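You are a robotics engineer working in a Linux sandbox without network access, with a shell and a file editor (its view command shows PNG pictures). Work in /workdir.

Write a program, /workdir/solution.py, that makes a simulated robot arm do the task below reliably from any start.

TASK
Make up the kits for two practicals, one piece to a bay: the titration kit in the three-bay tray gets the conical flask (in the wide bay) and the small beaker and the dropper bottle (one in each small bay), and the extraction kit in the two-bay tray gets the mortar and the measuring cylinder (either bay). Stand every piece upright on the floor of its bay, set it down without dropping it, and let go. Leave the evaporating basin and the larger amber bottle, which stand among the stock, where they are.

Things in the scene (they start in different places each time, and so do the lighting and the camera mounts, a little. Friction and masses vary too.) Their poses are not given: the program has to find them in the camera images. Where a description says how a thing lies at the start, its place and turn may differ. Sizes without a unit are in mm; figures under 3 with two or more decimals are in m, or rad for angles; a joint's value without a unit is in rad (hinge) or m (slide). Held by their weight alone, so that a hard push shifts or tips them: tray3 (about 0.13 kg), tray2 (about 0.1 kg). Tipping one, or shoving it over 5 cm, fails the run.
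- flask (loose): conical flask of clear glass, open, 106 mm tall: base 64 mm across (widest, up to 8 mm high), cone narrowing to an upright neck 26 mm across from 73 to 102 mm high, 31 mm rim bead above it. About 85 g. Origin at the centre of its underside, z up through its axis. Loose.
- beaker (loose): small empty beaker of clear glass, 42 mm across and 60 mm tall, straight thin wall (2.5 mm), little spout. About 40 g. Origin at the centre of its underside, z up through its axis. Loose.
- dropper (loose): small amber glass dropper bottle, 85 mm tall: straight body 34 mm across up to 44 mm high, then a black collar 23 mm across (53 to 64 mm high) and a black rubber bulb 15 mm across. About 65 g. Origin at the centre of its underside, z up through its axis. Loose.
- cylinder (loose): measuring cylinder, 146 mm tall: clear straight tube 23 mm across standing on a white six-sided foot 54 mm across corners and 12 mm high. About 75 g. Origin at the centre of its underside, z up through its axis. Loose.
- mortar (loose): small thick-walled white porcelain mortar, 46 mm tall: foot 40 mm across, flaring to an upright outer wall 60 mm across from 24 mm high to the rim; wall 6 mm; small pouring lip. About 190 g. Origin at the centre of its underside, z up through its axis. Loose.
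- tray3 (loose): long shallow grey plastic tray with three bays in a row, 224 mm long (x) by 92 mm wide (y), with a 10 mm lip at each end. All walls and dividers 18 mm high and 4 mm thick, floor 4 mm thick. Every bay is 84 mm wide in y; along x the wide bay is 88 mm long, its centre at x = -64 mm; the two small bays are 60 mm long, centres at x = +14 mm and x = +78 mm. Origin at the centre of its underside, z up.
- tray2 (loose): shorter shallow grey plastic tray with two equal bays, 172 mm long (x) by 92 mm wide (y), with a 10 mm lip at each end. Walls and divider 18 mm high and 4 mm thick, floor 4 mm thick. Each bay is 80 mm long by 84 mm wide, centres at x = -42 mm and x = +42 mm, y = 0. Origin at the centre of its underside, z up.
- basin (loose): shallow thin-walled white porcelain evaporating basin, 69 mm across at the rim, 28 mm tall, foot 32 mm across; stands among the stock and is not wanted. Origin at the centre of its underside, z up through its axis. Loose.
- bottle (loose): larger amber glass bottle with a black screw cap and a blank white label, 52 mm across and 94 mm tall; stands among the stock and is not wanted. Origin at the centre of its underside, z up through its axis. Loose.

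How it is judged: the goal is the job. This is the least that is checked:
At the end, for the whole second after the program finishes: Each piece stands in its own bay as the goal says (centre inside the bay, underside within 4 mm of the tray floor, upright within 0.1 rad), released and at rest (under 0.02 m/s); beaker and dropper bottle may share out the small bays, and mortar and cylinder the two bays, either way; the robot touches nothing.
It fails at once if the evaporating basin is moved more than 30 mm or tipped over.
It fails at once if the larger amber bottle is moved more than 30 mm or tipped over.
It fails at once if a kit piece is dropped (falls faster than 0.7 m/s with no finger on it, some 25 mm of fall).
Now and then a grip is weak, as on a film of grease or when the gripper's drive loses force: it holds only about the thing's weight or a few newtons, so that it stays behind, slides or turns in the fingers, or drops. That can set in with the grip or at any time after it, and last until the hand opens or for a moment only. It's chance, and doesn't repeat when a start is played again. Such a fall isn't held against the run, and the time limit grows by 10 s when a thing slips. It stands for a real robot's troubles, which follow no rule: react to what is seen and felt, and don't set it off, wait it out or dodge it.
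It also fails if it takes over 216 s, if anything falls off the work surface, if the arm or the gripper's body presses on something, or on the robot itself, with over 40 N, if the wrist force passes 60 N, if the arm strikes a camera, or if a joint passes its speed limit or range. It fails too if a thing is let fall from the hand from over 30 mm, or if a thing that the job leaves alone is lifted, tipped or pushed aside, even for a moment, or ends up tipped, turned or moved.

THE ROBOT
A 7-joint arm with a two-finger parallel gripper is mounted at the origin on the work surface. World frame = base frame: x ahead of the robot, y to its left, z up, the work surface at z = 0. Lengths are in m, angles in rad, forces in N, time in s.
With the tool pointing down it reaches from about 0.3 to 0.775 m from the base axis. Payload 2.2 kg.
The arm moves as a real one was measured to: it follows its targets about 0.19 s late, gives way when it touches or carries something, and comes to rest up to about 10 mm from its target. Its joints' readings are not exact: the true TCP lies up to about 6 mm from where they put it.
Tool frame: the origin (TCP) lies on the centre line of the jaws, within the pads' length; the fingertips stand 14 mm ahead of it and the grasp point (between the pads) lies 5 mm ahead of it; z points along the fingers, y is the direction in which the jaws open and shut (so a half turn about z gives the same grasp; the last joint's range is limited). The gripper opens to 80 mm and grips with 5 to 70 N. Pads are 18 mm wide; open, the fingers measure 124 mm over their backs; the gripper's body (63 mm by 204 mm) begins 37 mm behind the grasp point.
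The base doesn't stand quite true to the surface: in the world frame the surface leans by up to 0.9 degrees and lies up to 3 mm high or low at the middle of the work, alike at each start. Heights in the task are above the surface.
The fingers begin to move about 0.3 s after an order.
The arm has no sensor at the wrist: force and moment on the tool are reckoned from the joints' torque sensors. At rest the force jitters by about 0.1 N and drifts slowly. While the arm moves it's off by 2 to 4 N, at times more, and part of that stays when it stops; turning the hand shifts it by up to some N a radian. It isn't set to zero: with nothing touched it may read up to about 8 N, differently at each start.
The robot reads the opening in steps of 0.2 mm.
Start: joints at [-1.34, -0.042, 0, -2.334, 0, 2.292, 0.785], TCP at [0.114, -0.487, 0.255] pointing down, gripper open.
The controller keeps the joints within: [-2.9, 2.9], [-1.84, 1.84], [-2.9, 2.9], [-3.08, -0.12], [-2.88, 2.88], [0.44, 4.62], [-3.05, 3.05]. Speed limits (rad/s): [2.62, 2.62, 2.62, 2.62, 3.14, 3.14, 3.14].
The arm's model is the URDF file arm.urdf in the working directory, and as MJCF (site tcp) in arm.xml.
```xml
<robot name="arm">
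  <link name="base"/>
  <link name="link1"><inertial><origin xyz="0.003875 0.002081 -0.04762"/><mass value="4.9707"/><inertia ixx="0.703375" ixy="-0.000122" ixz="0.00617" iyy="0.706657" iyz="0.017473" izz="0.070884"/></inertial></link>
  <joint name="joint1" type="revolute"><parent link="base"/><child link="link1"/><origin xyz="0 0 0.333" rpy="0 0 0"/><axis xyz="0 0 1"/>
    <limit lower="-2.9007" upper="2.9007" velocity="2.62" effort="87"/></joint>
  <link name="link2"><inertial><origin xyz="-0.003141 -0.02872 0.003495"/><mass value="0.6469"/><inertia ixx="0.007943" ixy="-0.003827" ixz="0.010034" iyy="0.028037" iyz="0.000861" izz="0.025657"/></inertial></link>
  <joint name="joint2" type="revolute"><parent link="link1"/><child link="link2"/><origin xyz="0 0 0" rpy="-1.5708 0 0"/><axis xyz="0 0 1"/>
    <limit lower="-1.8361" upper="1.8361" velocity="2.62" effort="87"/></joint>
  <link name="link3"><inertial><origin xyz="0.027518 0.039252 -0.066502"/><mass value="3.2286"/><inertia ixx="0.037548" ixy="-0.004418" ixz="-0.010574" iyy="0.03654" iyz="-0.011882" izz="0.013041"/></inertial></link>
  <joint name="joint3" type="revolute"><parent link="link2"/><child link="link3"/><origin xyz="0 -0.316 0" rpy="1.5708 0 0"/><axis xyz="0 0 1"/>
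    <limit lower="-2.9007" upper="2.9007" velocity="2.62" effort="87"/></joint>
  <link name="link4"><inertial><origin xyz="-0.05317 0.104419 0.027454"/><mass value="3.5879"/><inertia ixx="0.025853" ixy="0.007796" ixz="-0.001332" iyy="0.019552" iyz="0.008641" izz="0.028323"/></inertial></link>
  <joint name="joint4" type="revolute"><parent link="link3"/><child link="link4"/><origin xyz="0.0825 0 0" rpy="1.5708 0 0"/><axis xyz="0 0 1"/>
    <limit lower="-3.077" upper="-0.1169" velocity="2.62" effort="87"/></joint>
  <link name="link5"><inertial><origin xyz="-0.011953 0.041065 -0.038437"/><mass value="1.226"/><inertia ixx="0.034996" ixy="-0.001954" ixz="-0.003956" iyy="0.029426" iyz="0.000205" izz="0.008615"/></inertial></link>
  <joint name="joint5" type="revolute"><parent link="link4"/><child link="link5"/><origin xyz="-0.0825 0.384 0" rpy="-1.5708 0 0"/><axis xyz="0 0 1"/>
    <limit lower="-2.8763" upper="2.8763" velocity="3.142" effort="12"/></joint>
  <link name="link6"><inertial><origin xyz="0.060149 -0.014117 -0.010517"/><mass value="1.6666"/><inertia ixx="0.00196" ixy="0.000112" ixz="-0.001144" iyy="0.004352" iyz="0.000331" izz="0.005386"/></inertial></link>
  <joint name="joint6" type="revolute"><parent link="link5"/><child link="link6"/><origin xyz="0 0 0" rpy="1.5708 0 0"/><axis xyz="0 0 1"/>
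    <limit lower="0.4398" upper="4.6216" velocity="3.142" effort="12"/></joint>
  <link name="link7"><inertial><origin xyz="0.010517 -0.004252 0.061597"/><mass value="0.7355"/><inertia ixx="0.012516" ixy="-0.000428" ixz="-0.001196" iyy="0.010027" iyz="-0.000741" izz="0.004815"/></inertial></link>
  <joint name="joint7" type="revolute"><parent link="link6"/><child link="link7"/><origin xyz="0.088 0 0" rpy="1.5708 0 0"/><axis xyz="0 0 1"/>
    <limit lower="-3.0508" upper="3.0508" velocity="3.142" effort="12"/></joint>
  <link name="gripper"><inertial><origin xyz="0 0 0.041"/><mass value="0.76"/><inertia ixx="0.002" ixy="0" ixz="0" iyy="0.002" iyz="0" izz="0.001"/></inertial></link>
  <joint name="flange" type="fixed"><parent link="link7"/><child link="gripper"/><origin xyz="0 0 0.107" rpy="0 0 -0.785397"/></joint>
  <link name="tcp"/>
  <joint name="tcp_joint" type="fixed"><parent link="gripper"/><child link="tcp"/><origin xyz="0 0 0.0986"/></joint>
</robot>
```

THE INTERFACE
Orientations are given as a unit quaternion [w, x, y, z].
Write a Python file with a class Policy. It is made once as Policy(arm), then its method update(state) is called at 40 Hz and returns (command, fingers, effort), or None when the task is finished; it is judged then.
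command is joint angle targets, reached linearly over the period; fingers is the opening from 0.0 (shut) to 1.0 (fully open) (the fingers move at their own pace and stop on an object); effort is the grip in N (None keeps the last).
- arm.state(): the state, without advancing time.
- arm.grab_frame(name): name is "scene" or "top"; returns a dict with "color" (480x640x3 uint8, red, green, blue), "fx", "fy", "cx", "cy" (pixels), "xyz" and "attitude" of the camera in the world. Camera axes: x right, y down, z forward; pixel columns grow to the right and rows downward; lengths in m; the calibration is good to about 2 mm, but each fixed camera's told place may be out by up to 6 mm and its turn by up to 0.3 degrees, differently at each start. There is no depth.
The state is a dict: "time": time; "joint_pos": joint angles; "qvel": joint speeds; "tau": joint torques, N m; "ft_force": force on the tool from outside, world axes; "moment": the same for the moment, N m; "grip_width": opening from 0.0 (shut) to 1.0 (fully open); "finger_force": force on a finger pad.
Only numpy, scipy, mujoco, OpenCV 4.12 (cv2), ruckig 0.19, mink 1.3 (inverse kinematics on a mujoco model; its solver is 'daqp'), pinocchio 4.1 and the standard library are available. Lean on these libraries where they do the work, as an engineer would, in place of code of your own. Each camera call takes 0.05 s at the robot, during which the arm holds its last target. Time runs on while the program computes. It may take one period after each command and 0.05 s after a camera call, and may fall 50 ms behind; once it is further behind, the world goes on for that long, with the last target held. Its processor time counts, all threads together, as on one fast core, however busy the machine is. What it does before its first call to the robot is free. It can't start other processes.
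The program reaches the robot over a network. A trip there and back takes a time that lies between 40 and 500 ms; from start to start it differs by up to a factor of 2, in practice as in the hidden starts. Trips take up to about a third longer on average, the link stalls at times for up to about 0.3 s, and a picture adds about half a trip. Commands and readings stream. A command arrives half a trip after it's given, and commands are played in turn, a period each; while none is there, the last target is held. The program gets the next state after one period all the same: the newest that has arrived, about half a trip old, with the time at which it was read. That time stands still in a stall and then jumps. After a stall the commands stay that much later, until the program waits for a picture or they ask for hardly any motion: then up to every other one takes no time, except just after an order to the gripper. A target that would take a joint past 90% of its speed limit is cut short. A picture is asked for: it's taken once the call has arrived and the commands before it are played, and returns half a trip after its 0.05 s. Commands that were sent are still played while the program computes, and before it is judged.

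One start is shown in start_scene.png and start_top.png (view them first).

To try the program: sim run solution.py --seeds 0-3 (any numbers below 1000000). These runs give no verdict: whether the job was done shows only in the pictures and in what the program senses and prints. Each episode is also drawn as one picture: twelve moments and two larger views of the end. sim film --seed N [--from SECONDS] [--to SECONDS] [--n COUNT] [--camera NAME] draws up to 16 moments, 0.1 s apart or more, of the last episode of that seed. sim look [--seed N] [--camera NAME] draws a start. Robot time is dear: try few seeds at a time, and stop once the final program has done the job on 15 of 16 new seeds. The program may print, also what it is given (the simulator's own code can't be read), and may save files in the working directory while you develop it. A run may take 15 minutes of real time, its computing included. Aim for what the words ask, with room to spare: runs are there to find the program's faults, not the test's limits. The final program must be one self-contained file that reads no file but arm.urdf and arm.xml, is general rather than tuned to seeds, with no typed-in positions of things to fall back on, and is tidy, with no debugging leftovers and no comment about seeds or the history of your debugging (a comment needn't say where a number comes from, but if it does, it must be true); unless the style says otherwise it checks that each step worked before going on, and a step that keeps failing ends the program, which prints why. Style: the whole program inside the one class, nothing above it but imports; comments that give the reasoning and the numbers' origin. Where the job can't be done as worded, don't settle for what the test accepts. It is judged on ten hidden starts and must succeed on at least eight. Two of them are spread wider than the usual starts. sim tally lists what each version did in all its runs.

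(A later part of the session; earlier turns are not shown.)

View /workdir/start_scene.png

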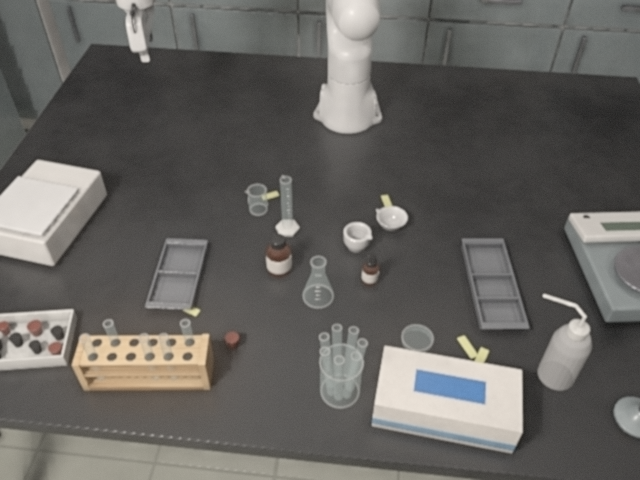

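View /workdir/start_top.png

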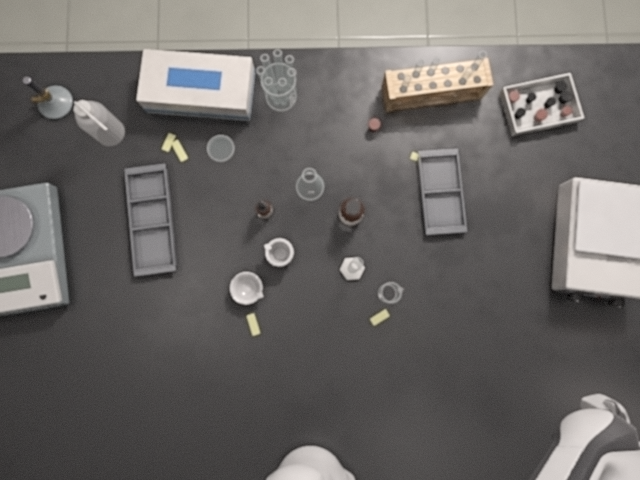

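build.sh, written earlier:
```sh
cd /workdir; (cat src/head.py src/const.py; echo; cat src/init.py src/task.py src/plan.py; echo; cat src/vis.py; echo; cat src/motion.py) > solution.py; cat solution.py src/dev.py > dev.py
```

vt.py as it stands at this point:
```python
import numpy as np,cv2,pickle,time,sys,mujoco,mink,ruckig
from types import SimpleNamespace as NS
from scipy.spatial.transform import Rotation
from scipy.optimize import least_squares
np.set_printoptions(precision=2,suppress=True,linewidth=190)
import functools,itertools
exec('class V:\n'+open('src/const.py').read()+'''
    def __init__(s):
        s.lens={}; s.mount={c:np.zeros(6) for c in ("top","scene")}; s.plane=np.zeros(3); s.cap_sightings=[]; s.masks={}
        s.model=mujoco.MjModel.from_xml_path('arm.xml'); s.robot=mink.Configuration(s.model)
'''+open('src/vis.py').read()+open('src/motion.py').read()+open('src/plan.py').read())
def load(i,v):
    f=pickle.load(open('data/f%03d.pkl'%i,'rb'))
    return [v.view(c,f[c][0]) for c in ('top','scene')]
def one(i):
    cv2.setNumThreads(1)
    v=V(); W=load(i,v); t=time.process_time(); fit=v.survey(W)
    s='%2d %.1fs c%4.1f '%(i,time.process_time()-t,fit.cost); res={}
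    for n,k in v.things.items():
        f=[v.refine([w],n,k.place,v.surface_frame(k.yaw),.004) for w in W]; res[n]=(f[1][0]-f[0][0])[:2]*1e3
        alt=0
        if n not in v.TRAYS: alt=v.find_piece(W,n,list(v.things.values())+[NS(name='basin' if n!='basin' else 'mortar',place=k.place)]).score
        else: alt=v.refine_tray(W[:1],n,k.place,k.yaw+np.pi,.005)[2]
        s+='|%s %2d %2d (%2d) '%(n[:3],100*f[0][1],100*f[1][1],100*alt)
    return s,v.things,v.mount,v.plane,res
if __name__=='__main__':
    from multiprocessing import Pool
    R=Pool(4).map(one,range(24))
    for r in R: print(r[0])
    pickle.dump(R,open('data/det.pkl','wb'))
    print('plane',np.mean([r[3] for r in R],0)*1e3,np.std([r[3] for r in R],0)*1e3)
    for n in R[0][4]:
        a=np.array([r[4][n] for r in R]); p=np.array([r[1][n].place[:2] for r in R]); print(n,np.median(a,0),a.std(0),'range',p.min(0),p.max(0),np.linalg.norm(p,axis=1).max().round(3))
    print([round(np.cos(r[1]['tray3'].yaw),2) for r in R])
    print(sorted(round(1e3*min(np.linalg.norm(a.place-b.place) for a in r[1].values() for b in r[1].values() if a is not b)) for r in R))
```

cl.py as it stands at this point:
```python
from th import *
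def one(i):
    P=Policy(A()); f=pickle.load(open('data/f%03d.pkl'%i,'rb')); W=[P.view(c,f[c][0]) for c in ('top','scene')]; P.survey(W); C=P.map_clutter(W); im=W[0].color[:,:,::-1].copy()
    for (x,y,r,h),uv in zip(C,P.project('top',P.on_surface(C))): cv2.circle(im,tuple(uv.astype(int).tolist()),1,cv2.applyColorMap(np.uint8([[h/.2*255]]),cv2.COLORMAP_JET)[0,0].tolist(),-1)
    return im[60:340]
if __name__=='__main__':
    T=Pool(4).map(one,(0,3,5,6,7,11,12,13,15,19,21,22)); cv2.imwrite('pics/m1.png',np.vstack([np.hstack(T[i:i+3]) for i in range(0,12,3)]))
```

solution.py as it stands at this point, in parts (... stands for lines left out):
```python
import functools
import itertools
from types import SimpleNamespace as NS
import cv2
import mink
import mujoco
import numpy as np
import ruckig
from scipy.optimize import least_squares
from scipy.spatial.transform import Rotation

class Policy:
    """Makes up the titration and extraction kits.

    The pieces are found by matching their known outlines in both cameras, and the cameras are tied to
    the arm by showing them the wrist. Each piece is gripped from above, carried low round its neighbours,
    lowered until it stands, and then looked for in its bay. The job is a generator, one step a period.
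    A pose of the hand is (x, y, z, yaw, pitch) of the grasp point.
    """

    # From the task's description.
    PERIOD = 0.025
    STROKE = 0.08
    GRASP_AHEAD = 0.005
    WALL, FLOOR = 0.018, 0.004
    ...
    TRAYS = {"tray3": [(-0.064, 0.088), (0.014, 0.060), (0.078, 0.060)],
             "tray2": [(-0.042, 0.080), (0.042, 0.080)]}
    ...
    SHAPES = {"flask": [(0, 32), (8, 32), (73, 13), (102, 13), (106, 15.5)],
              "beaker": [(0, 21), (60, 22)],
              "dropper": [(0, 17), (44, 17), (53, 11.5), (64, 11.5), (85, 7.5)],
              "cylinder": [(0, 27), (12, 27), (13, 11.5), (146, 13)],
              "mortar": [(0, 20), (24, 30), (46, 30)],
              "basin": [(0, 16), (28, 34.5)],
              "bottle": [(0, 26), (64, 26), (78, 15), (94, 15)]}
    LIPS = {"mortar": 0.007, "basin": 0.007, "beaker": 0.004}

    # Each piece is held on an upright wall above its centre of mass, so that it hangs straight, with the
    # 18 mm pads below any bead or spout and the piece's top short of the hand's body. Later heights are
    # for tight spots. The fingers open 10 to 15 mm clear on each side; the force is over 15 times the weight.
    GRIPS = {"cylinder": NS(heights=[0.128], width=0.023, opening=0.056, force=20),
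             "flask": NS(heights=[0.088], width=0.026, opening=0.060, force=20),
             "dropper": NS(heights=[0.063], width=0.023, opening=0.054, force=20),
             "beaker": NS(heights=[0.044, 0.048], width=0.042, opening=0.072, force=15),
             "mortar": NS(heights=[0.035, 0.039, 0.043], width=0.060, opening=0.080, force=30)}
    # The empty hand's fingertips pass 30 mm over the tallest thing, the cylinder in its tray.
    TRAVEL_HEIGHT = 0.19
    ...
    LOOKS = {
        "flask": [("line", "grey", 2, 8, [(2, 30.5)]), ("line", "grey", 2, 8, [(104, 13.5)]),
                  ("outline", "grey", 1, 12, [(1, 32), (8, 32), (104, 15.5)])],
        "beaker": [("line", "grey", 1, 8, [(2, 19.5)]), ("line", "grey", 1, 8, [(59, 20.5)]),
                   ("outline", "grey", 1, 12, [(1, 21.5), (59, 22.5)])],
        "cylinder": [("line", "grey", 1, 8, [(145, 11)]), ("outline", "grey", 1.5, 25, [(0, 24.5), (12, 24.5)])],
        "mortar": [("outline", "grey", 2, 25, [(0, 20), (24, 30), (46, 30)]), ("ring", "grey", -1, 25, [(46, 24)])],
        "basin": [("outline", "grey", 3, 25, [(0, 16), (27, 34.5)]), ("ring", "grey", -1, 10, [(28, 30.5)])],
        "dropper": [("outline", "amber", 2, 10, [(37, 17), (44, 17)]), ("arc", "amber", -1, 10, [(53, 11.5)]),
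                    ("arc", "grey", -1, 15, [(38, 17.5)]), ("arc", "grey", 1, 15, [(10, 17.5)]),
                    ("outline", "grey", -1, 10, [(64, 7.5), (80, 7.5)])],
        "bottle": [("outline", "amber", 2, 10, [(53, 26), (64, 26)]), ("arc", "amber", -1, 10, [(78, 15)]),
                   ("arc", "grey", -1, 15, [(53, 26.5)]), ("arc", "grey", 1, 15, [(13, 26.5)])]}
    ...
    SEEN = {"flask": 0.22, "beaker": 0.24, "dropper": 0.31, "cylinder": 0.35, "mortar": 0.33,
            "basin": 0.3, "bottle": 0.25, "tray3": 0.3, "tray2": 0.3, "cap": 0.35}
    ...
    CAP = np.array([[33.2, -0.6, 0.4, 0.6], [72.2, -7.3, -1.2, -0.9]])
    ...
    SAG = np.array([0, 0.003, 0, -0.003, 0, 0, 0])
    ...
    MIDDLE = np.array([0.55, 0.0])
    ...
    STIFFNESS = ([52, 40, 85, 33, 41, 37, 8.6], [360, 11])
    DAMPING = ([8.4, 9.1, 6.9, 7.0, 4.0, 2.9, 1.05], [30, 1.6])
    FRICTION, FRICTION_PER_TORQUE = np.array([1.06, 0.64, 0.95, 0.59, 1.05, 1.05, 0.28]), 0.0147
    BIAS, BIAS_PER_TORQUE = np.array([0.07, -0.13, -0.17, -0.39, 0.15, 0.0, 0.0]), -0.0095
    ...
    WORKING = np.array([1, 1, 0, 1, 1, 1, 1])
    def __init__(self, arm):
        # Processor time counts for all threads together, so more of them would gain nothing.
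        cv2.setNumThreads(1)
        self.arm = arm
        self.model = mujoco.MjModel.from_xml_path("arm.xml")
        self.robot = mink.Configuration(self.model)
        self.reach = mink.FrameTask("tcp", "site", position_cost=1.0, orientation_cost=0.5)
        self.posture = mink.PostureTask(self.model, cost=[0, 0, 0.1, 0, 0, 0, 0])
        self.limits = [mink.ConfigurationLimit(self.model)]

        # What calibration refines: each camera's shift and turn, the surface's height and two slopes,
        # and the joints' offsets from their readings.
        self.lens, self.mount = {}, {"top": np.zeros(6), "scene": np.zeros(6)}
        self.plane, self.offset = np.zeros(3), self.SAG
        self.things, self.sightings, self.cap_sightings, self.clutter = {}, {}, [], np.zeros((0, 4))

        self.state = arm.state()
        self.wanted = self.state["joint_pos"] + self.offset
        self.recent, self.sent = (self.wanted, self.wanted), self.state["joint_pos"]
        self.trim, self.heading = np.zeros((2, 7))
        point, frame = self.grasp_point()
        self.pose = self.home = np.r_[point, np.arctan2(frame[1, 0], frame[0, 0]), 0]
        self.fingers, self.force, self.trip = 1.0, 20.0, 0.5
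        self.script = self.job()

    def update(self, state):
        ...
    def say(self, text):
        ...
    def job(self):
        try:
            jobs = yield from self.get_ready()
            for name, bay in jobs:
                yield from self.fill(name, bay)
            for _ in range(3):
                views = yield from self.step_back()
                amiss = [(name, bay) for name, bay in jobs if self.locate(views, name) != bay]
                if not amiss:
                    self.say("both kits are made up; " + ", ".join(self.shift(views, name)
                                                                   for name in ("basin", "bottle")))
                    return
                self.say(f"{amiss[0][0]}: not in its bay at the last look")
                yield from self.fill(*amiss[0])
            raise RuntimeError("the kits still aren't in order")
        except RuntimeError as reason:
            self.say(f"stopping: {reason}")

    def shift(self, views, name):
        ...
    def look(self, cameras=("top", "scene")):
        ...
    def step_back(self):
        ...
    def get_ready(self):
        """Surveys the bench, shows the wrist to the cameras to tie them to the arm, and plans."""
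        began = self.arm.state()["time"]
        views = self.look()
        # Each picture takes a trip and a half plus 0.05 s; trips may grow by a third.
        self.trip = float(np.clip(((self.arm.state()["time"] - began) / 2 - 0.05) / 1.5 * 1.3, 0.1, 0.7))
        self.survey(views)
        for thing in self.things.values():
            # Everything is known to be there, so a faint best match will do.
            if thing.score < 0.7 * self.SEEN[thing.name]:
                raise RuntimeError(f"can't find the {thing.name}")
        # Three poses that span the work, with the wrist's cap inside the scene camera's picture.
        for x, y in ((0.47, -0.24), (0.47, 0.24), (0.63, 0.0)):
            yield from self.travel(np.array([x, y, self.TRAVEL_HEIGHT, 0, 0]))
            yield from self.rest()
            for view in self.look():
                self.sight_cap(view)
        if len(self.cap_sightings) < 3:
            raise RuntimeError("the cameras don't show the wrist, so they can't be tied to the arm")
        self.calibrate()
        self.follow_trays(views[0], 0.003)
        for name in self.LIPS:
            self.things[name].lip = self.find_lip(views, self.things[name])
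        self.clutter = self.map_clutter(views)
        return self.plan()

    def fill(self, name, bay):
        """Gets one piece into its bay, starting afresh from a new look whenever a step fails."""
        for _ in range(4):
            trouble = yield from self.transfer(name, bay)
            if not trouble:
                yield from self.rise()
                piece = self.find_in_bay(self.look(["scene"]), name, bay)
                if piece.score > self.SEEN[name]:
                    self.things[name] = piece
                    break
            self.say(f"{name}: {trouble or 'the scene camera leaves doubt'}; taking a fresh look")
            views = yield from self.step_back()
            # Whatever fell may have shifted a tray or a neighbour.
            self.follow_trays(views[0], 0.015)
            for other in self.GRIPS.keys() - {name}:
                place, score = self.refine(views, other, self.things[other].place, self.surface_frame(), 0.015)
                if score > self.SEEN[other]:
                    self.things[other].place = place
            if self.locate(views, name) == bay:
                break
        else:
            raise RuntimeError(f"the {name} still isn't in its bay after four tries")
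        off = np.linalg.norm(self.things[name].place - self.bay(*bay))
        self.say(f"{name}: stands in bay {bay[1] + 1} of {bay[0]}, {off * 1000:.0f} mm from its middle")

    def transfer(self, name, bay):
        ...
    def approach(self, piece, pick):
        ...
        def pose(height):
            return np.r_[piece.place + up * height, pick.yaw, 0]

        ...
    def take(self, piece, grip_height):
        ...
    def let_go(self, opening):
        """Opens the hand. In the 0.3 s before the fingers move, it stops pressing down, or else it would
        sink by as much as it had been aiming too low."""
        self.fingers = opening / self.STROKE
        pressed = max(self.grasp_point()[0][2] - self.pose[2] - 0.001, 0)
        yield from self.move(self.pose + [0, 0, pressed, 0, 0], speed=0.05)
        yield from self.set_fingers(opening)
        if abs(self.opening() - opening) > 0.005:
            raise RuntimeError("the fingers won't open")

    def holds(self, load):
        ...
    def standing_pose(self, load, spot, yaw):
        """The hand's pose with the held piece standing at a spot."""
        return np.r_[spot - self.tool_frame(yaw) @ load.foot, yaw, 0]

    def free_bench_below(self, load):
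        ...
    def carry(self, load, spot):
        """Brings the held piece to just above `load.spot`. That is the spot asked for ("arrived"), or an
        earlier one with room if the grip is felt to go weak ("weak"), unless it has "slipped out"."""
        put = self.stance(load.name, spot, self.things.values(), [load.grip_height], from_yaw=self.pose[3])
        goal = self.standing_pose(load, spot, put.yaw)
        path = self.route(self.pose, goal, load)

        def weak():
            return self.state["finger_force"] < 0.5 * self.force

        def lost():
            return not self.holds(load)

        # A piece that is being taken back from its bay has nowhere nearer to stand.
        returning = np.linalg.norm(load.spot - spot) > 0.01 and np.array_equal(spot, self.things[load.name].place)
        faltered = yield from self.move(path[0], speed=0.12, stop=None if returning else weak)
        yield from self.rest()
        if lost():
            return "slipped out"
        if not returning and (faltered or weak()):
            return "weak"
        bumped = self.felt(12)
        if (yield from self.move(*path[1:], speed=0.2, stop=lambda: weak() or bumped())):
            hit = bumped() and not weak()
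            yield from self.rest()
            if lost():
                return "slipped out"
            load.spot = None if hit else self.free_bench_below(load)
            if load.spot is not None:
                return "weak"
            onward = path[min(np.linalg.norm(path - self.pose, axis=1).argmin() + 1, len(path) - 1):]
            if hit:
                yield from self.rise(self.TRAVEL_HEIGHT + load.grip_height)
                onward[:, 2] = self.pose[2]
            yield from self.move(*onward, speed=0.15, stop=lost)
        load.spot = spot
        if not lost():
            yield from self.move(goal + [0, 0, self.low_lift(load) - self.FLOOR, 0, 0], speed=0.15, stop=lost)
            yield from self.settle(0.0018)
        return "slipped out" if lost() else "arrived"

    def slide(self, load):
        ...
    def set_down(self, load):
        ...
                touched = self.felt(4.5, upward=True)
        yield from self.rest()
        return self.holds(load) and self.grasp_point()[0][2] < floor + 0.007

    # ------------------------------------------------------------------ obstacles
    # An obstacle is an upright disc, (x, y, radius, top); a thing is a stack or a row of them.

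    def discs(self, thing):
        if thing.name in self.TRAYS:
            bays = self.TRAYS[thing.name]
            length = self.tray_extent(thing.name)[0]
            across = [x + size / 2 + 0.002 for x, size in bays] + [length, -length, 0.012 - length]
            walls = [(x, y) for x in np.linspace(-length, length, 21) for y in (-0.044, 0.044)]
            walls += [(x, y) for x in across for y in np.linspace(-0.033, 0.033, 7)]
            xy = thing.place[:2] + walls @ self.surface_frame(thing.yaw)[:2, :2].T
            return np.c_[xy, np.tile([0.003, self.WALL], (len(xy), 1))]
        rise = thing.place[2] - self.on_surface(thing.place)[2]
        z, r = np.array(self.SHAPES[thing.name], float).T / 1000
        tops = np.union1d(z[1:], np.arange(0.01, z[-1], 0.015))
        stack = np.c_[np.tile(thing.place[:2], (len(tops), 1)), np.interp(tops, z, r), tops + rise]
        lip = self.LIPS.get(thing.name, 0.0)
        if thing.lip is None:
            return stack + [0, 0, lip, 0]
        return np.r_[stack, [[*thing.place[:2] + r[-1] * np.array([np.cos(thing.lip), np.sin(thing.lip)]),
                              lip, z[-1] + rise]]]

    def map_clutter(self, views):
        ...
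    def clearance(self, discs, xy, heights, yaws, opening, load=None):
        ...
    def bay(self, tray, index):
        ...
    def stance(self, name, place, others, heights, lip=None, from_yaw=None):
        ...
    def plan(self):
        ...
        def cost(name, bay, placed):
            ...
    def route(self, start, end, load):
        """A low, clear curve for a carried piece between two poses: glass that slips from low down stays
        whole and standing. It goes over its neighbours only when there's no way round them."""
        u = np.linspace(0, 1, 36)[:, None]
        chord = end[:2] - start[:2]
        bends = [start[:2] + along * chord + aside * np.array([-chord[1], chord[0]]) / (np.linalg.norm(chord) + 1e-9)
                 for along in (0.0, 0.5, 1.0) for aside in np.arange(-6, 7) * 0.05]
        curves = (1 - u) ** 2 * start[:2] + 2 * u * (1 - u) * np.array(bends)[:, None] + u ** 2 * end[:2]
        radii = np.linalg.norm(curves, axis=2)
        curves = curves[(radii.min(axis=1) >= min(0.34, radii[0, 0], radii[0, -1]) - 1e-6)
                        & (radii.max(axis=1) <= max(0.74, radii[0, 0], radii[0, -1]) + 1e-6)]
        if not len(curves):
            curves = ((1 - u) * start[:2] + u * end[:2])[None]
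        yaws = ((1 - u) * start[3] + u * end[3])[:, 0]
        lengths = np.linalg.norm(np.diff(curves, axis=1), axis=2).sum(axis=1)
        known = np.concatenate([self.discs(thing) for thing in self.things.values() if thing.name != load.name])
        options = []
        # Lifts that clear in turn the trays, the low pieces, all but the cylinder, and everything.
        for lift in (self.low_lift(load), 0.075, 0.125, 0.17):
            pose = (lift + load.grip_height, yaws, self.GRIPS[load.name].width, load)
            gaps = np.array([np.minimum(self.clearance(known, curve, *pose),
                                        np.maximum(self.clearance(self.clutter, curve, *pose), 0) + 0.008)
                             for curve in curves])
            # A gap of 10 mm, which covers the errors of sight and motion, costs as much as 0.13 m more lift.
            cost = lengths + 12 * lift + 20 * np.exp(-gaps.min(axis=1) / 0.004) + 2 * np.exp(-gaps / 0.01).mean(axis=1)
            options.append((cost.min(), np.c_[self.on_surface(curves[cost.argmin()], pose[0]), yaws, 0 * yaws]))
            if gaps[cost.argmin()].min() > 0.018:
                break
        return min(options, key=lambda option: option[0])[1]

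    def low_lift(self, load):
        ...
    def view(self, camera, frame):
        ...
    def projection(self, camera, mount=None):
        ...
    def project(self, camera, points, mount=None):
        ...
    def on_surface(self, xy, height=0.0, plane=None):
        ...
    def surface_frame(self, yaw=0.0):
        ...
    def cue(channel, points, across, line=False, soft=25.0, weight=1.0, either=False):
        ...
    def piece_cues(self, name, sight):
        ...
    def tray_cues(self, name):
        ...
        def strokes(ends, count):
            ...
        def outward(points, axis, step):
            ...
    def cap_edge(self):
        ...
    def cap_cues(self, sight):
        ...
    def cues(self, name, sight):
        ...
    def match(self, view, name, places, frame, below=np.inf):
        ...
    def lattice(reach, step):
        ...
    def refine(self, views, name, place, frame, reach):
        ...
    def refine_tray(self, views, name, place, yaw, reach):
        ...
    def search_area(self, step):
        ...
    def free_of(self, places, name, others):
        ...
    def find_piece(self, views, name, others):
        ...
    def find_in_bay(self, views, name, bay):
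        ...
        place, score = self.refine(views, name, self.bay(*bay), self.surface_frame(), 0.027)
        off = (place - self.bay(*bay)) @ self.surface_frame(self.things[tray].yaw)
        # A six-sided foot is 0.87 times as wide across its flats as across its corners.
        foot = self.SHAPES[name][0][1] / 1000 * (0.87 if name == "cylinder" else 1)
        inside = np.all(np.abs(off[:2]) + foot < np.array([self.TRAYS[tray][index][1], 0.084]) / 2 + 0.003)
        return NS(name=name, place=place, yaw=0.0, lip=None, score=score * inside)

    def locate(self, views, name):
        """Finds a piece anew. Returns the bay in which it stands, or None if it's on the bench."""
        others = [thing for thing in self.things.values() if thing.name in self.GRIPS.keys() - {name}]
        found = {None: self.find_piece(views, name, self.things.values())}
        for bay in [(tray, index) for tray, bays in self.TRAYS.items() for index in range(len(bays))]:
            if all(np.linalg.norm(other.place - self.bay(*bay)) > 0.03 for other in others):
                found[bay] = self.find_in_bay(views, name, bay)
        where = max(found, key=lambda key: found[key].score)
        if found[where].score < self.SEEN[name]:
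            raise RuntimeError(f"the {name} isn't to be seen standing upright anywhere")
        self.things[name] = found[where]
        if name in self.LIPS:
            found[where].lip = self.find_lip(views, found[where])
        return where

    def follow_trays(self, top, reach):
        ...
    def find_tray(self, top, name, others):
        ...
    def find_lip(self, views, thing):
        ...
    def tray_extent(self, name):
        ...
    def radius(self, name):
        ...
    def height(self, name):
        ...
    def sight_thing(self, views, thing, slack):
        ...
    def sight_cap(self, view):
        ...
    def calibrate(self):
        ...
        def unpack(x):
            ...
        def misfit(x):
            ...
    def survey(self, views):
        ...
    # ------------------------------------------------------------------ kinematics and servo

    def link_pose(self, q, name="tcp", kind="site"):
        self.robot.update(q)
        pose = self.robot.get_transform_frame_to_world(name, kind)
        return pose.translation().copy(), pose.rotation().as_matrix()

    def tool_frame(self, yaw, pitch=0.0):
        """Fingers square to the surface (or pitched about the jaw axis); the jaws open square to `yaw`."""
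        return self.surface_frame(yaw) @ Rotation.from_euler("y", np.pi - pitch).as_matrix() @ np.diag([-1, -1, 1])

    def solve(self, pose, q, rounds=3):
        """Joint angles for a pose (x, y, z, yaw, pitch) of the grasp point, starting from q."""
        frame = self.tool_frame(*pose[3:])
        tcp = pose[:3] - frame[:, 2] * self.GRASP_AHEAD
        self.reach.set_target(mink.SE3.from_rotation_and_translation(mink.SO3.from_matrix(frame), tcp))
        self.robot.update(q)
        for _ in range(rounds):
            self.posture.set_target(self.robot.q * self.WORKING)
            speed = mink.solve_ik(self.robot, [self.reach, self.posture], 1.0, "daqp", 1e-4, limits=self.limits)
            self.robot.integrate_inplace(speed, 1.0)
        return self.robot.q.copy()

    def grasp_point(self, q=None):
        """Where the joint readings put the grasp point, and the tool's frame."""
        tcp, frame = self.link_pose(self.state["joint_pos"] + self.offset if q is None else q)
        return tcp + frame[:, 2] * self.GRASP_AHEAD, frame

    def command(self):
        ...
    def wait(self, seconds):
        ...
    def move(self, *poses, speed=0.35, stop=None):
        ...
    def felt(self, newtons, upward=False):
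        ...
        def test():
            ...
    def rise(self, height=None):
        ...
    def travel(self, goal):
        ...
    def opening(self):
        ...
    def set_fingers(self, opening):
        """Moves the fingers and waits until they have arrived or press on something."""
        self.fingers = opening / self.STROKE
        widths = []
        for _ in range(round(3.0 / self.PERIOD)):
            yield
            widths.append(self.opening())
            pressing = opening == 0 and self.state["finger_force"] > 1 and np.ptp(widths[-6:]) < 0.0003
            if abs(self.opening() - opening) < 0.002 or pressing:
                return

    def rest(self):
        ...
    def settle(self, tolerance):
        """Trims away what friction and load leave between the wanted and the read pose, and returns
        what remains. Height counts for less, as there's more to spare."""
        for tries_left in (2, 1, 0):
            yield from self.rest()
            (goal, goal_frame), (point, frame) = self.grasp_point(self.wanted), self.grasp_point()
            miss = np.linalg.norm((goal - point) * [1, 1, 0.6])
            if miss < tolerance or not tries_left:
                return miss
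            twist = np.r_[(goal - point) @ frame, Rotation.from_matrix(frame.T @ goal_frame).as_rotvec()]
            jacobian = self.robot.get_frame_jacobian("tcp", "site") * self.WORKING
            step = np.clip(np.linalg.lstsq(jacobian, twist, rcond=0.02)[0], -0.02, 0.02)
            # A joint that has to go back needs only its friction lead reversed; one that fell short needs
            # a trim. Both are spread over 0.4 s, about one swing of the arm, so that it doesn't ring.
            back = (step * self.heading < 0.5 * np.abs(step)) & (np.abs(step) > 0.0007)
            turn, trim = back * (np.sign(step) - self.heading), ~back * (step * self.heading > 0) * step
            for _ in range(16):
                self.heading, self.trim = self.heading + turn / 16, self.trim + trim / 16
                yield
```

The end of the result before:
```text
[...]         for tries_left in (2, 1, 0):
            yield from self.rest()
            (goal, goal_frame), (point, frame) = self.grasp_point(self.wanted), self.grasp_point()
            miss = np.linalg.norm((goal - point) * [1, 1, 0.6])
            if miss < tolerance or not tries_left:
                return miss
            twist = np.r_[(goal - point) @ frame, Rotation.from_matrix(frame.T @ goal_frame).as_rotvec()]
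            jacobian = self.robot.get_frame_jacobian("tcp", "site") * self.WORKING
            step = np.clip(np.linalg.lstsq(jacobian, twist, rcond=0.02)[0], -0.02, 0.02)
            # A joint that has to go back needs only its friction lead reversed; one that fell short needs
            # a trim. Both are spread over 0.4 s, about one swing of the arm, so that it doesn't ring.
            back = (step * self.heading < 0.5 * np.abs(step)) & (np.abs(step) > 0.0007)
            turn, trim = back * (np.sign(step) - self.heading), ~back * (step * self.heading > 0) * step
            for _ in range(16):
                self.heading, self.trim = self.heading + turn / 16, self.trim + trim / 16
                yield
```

```bash
cd /workdir; python - <<'E'
def sub(f,*pairs):
    s=open(f).read()
    for a,b in pairs:
        assert a in s,(f,a); s=s.replace(a,b)
    open(f,'w').write(s)
sub('src/const.py',("(x, y, z, yaw, pitch)","(x, y, z, yaw)"),("open 10 to 15 mm clear on each side; the force is over 15 times the weight.","open 10 mm or more clear on each side; the force is over 15 times the weight."))
sub('src/init.py',("frame[0, 0]), 0]","frame[0, 0])]"))
sub('src/motion.py',('''yaw, pitch=0.0):
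        """Fingers square to the surface (or pitched about the jaw axis); the jaws open square to `yaw`."""
        return self.surface_frame(yaw) @ Rotation.from_euler("y", np.pi - pitch).as_matrix() @ np.diag([-1, -1, 1])''','''yaw):
        """Fingers pointing at the surface, with the jaws opening square to `yaw`."""
        return self.surface_frame(yaw) @ np.diag([1, -1, -1])'''),
('''pose, q, rounds=3):
        """Joint angles for a pose (x, y, z, yaw, pitch) of the grasp point, starting from q."""
        frame = self.tool_frame(*pose[3:])''','''pose, q):
        """Joint angles for a pose, starting from the nearby angles q."""
        frame = self.tool_frame(pose[3])'''),("range(rounds)","range(3)"),("0.2, 0.3]","0.2]"),
("def grasp_point(self, q=None):","def grasp_point(self):"),(" if q is None else q",""),
("            (goal, goal_frame), (point, frame) = self.grasp_point(self.wanted), self.grasp_point()\n","            goal, goal_frame = self.pose[:3], self.tool_frame(self.pose[3])\n            point, frame = self.grasp_point()\n"),
('''        widths = []
''','''        widths = {}
'''),('''            widths.append(self.opening())
            pressing = opening == 0 and self.state["finger_force"] > 1 and np.ptp(widths[-6:]) < 0.0003
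''','''            # Kept by the time of reading, since a stalled link repeats its last state.
            widths[self.state["time"]] = self.opening()
            steady = np.ptp(list(widths.values())[-6:]) < 0.0003
            pressing = opening == 0 and steady and self.state["finger_force"] > 1
'''))
sub('src/plan.py',("yaws, 0 * yaws]","yaws]"),('''between two poses: glass that slips from low down stays
        whole and standing. It goes over its neighbours only when there's no way round them."""''','''between two poses, so that a slip means a short fall
        onto free bench. It goes over its neighbours only when there's no way round them."""'''),
("            cost = lengths + 12 * lift + 20 * np.exp(-gaps.min(axis=1) / 0.004) + 2 * np.exp(-gaps / 0.01).mean(axis=1)\n","            cost = lengths + 12 * lift + 20 * np.exp(-gaps.min(axis=1) / 0.004)\n            cost += 2 * np.exp(-gaps / 0.01).mean(axis=1)\n"),
("        radii = np.linalg.norm(curves, axis=2)\n","        # Curves keep off the arm's base and the limit of its reach, as far as their ends allow.\n        radii = np.linalg.norm(curves, axis=2)\n"),
("    def discs(self, thing):\n","    def discs(self, thing):\n        \"\"\"A thing as obstacles. A lip whose bearing isn't known is allowed for all round.\"\"\"\n"))
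sub('src/task.py',("self.TRAVEL_HEIGHT, 0, 0]","self.TRAVEL_HEIGHT, 0]"),("pick.yaw, 0]","pick.yaw]"),("pressed, 0, 0]","pressed, 0]"),("load.foot, yaw, 0]","load.foot, yaw]"),("self.FLOOR, 0, 0]","self.FLOOR, 0]"),("self.locate(views, name)","self.locate(views, name, bay)"))
sub('src/vis.py',('''    def locate(self, views, name):
        """Finds a piece anew. Returns the bay in which it stands, or None if it's on the bench."""
''','''    def locate(self, views, name, own_bay):
        """Finds a piece anew. Returns the bay in which it stands, or None if it's on the bench."""
'''),('''        found = {None: self.find_piece(views, name, self.things.values())}
''','''        found = {}
'''),('''        where = max(found, key=lambda key: found[key].score)
''','''        where = own_bay
        if own_bay not in found or found[own_bay].score < self.SEEN[name]:
            found[None] = self.find_piece(views, name, self.things.values())
            where = max(found, key=lambda key: found[key].score)
'''))
E
sh build.sh; awk 'length>120{print FILENAME": "FNR}' solution.py; sim run solution.py --seeds 100-103
```

```text
solution.py: 542
seed 100: ran (124.18 s, 3.18 s of it while the program computed)
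  peaks (forces smoothed over 0.04 s; joint_speed as a share of its limit): {'wrist_N': 4.57, 'joint_speed': 0.35}
  printed:
      25.5 s  cylinder: the grip went weak, so it was put down to be gripped anew
      38.2 s  cylinder: stands in bay 1 of tray2, 6 mm from its middle
      55.3 s  flask: stands in bay 1 of tray3, 1 mm from its middle
      66.0 s  dropper: the grip went weak, so it was put down to be gripped anew
      78.3 s  dropper: stands in bay 3 of tray3, 2 mm from its middle
      96.3 s  beaker: stands in bay 2 of tray3, 2 mm from its middle
     116.8 s  mortar: stands in bay 2 of tray2, 2 mm from its middle
     121.5 s  both kits are made up; the basin is seen 0.3 mm from where it stood, the bottle is seen 0.4 mm from where it stood
seed 101: ran (116.06 s, 2.61 s of it while the program computed)
  peaks (forces smoothed over 0.04 s; joint_speed as a share of its limit): {'wrist_N': 3.87, 'joint_speed': 0.43}
  printed:
      30.6 s  cylinder: stands in bay 2 of tray2, 2 mm from its middle
      47.8 s  flask: stands in bay 1 of tray3, 1 mm from its middle
      65.9 s  dropper: stands in bay 3 of tray3, 3 mm from its middle
      83.1 s  beaker: the scene camera leaves doubt; taking a fresh look
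      86.5 s  beaker: stands in bay 2 of tray3, 1 mm from its middle
     108.8 s  mortar: stands in bay 1 of tray2, 6 mm from its middle
     113.4 s  both kits are made up; the basin is seen 0.7 mm from where it stood, the bottle is seen 0.7 mm from where it stood
seed 102: ran (106.97 s, 3.79 s of it while the program computed)
  peaks (forces smoothed over 0.04 s; joint_speed as a share of its limit): {'wrist_N': 4.65, 'joint_speed': 0.46}
  printed:
      28.0 s  cylinder: stands in bay 1 of tray2, 2 mm from its middle
      44.2 s  flask: stands in bay 1 of tray3, 2 mm from its middle
      61.3 s  dropper: stands in bay 2 of tray3, 2 mm from its middle
      77.7 s  beaker: stands in bay 3 of tray3, 1 mm from its middle
      87.5 s  mortar: the grip went weak, so it was put down to be gripped anew
     100.0 s  mortar: stands in bay 2 of tray2, 2 mm from its middle
     104.6 s  stopping: the beaker isn't to be seen standing upright anywhere
seed 103: ran (120.75 s, 3.38 s of it while the program computed)
  peaks (forces smoothed over 0.04 s; joint_speed as a share of its limit): {'wrist_N': 5.03, 'joint_speed': 0.37}
  printed:
      29.0 s  cylinder: stands in bay 1 of tray2, 1 mm from its middle
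      38.3 s  flask: the grip went weak, so it was put down to be gripped anew
      54.2 s  flask: the scene camera leaves doubt; taking a fresh look
      58.6 s  flask: stands in bay 1 of tray3, 4 mm from its middle
      77.8 s  dropper: stands in bay 3 of tray3, 3 mm from its middle
      96.5 s  mortar: stands in bay 2 of tray2, 2 mm from its middle
     112.9 s  beaker: the scene camera leaves doubt; taking a fresh look
     117.3 s  beaker: stands in bay 2 of tray3, 3 mm from its middle
     118.4 s  both kits are made up; the basin is seen 0.7 mm from where it stood, the bottle is seen 0.7 mm from where it stood
seed 100 drawn, picture: /workdir/pics/film_50_100.png
seed 101 drawn, picture: /workdir/pics/film_50_101.png
seed 102 drawn, picture: /workdir/pics/film_50_102.png
seed 103 drawn, picture: /workdir/pics/film_50_103.png
4 run
```

View /workdir/pics/film_50_102.png

```bash
cd /workdir; sed -n 540,543p solution.py; cat > ends.py <<'E'
import cv2,sys,numpy as np,glob
T=[]
for s in sys.argv[1:]:
    f=sorted(glob.glob('pics/film_*_%s.png'%s),key=lambda f:int(f.split('_')[1]))[-1]; im=cv2.imread(f)[675:]
    t=np.hstack([im[80:380,50:530],im[130:430,670:1150]]); cv2.putText(t,s,(5,20),0,.7,(0,255,255),2); T.append(t)
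cv2.imwrite('pics/m1.png',cv2.resize(np.vstack(T),None,fx=1.7,fy=1.7,interpolation=cv2.INTER_CUBIC))
E
python ends.py 100 101 102 103
```

View /workdir/pics/m1.png

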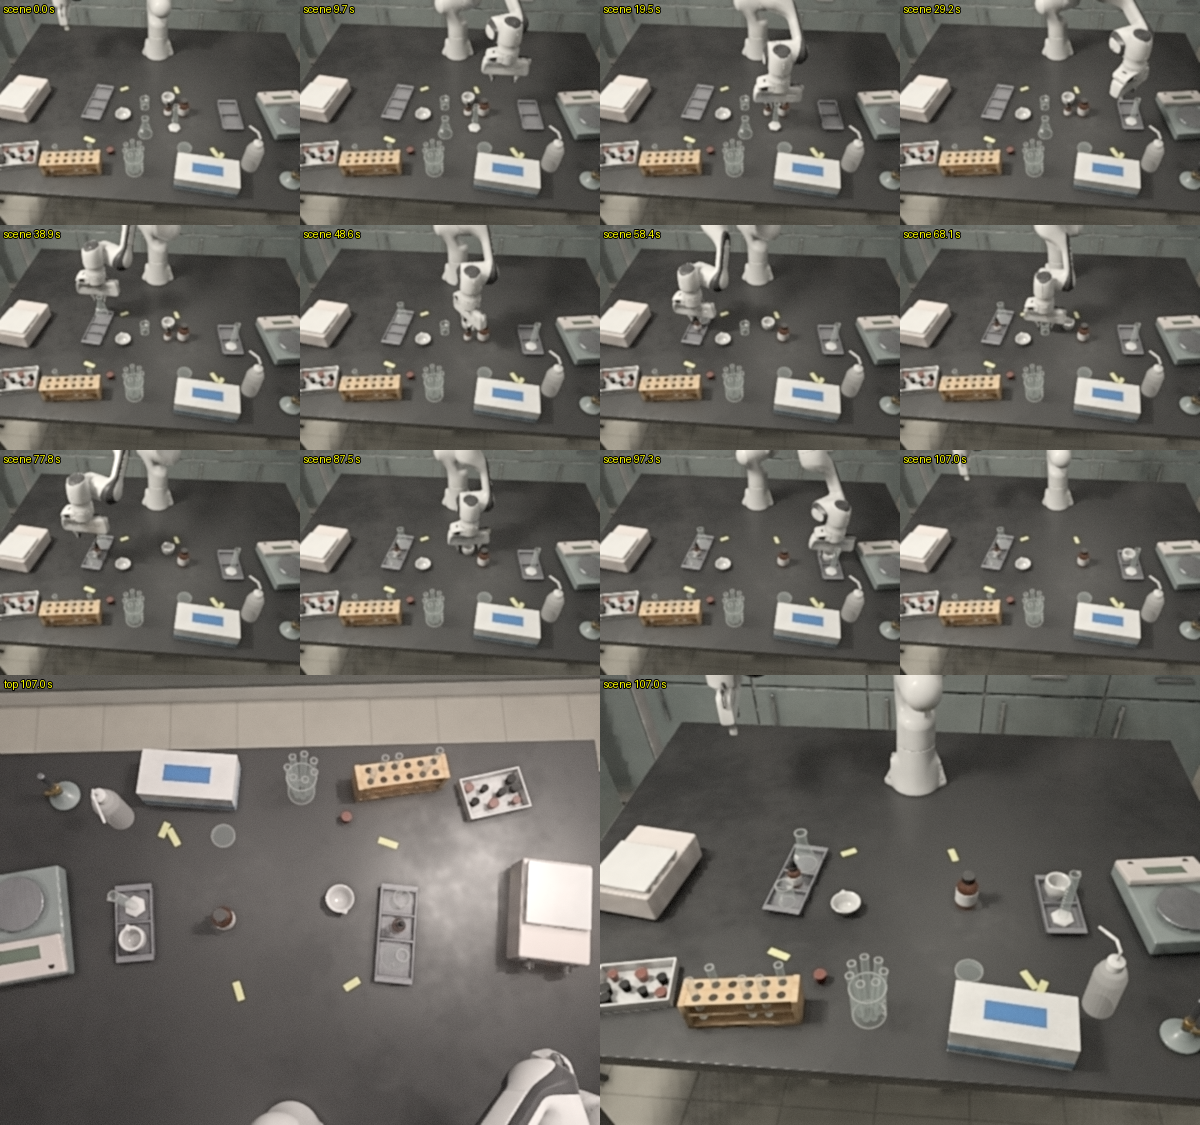

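```text
        amber = 255 * (red - green) / (red + green + 40)
        self.lens[camera] = frame
        return NS(camera=camera, color=cv2.GaussianBlur(frame["color"], (0, 0), 0.8), grey=cv2.GaussianBlur((red + green + blue) / 3, (0, 0), 0.6),
                  amber=cv2.GaussianBlur(amber, (0, 0), 0.8))
```

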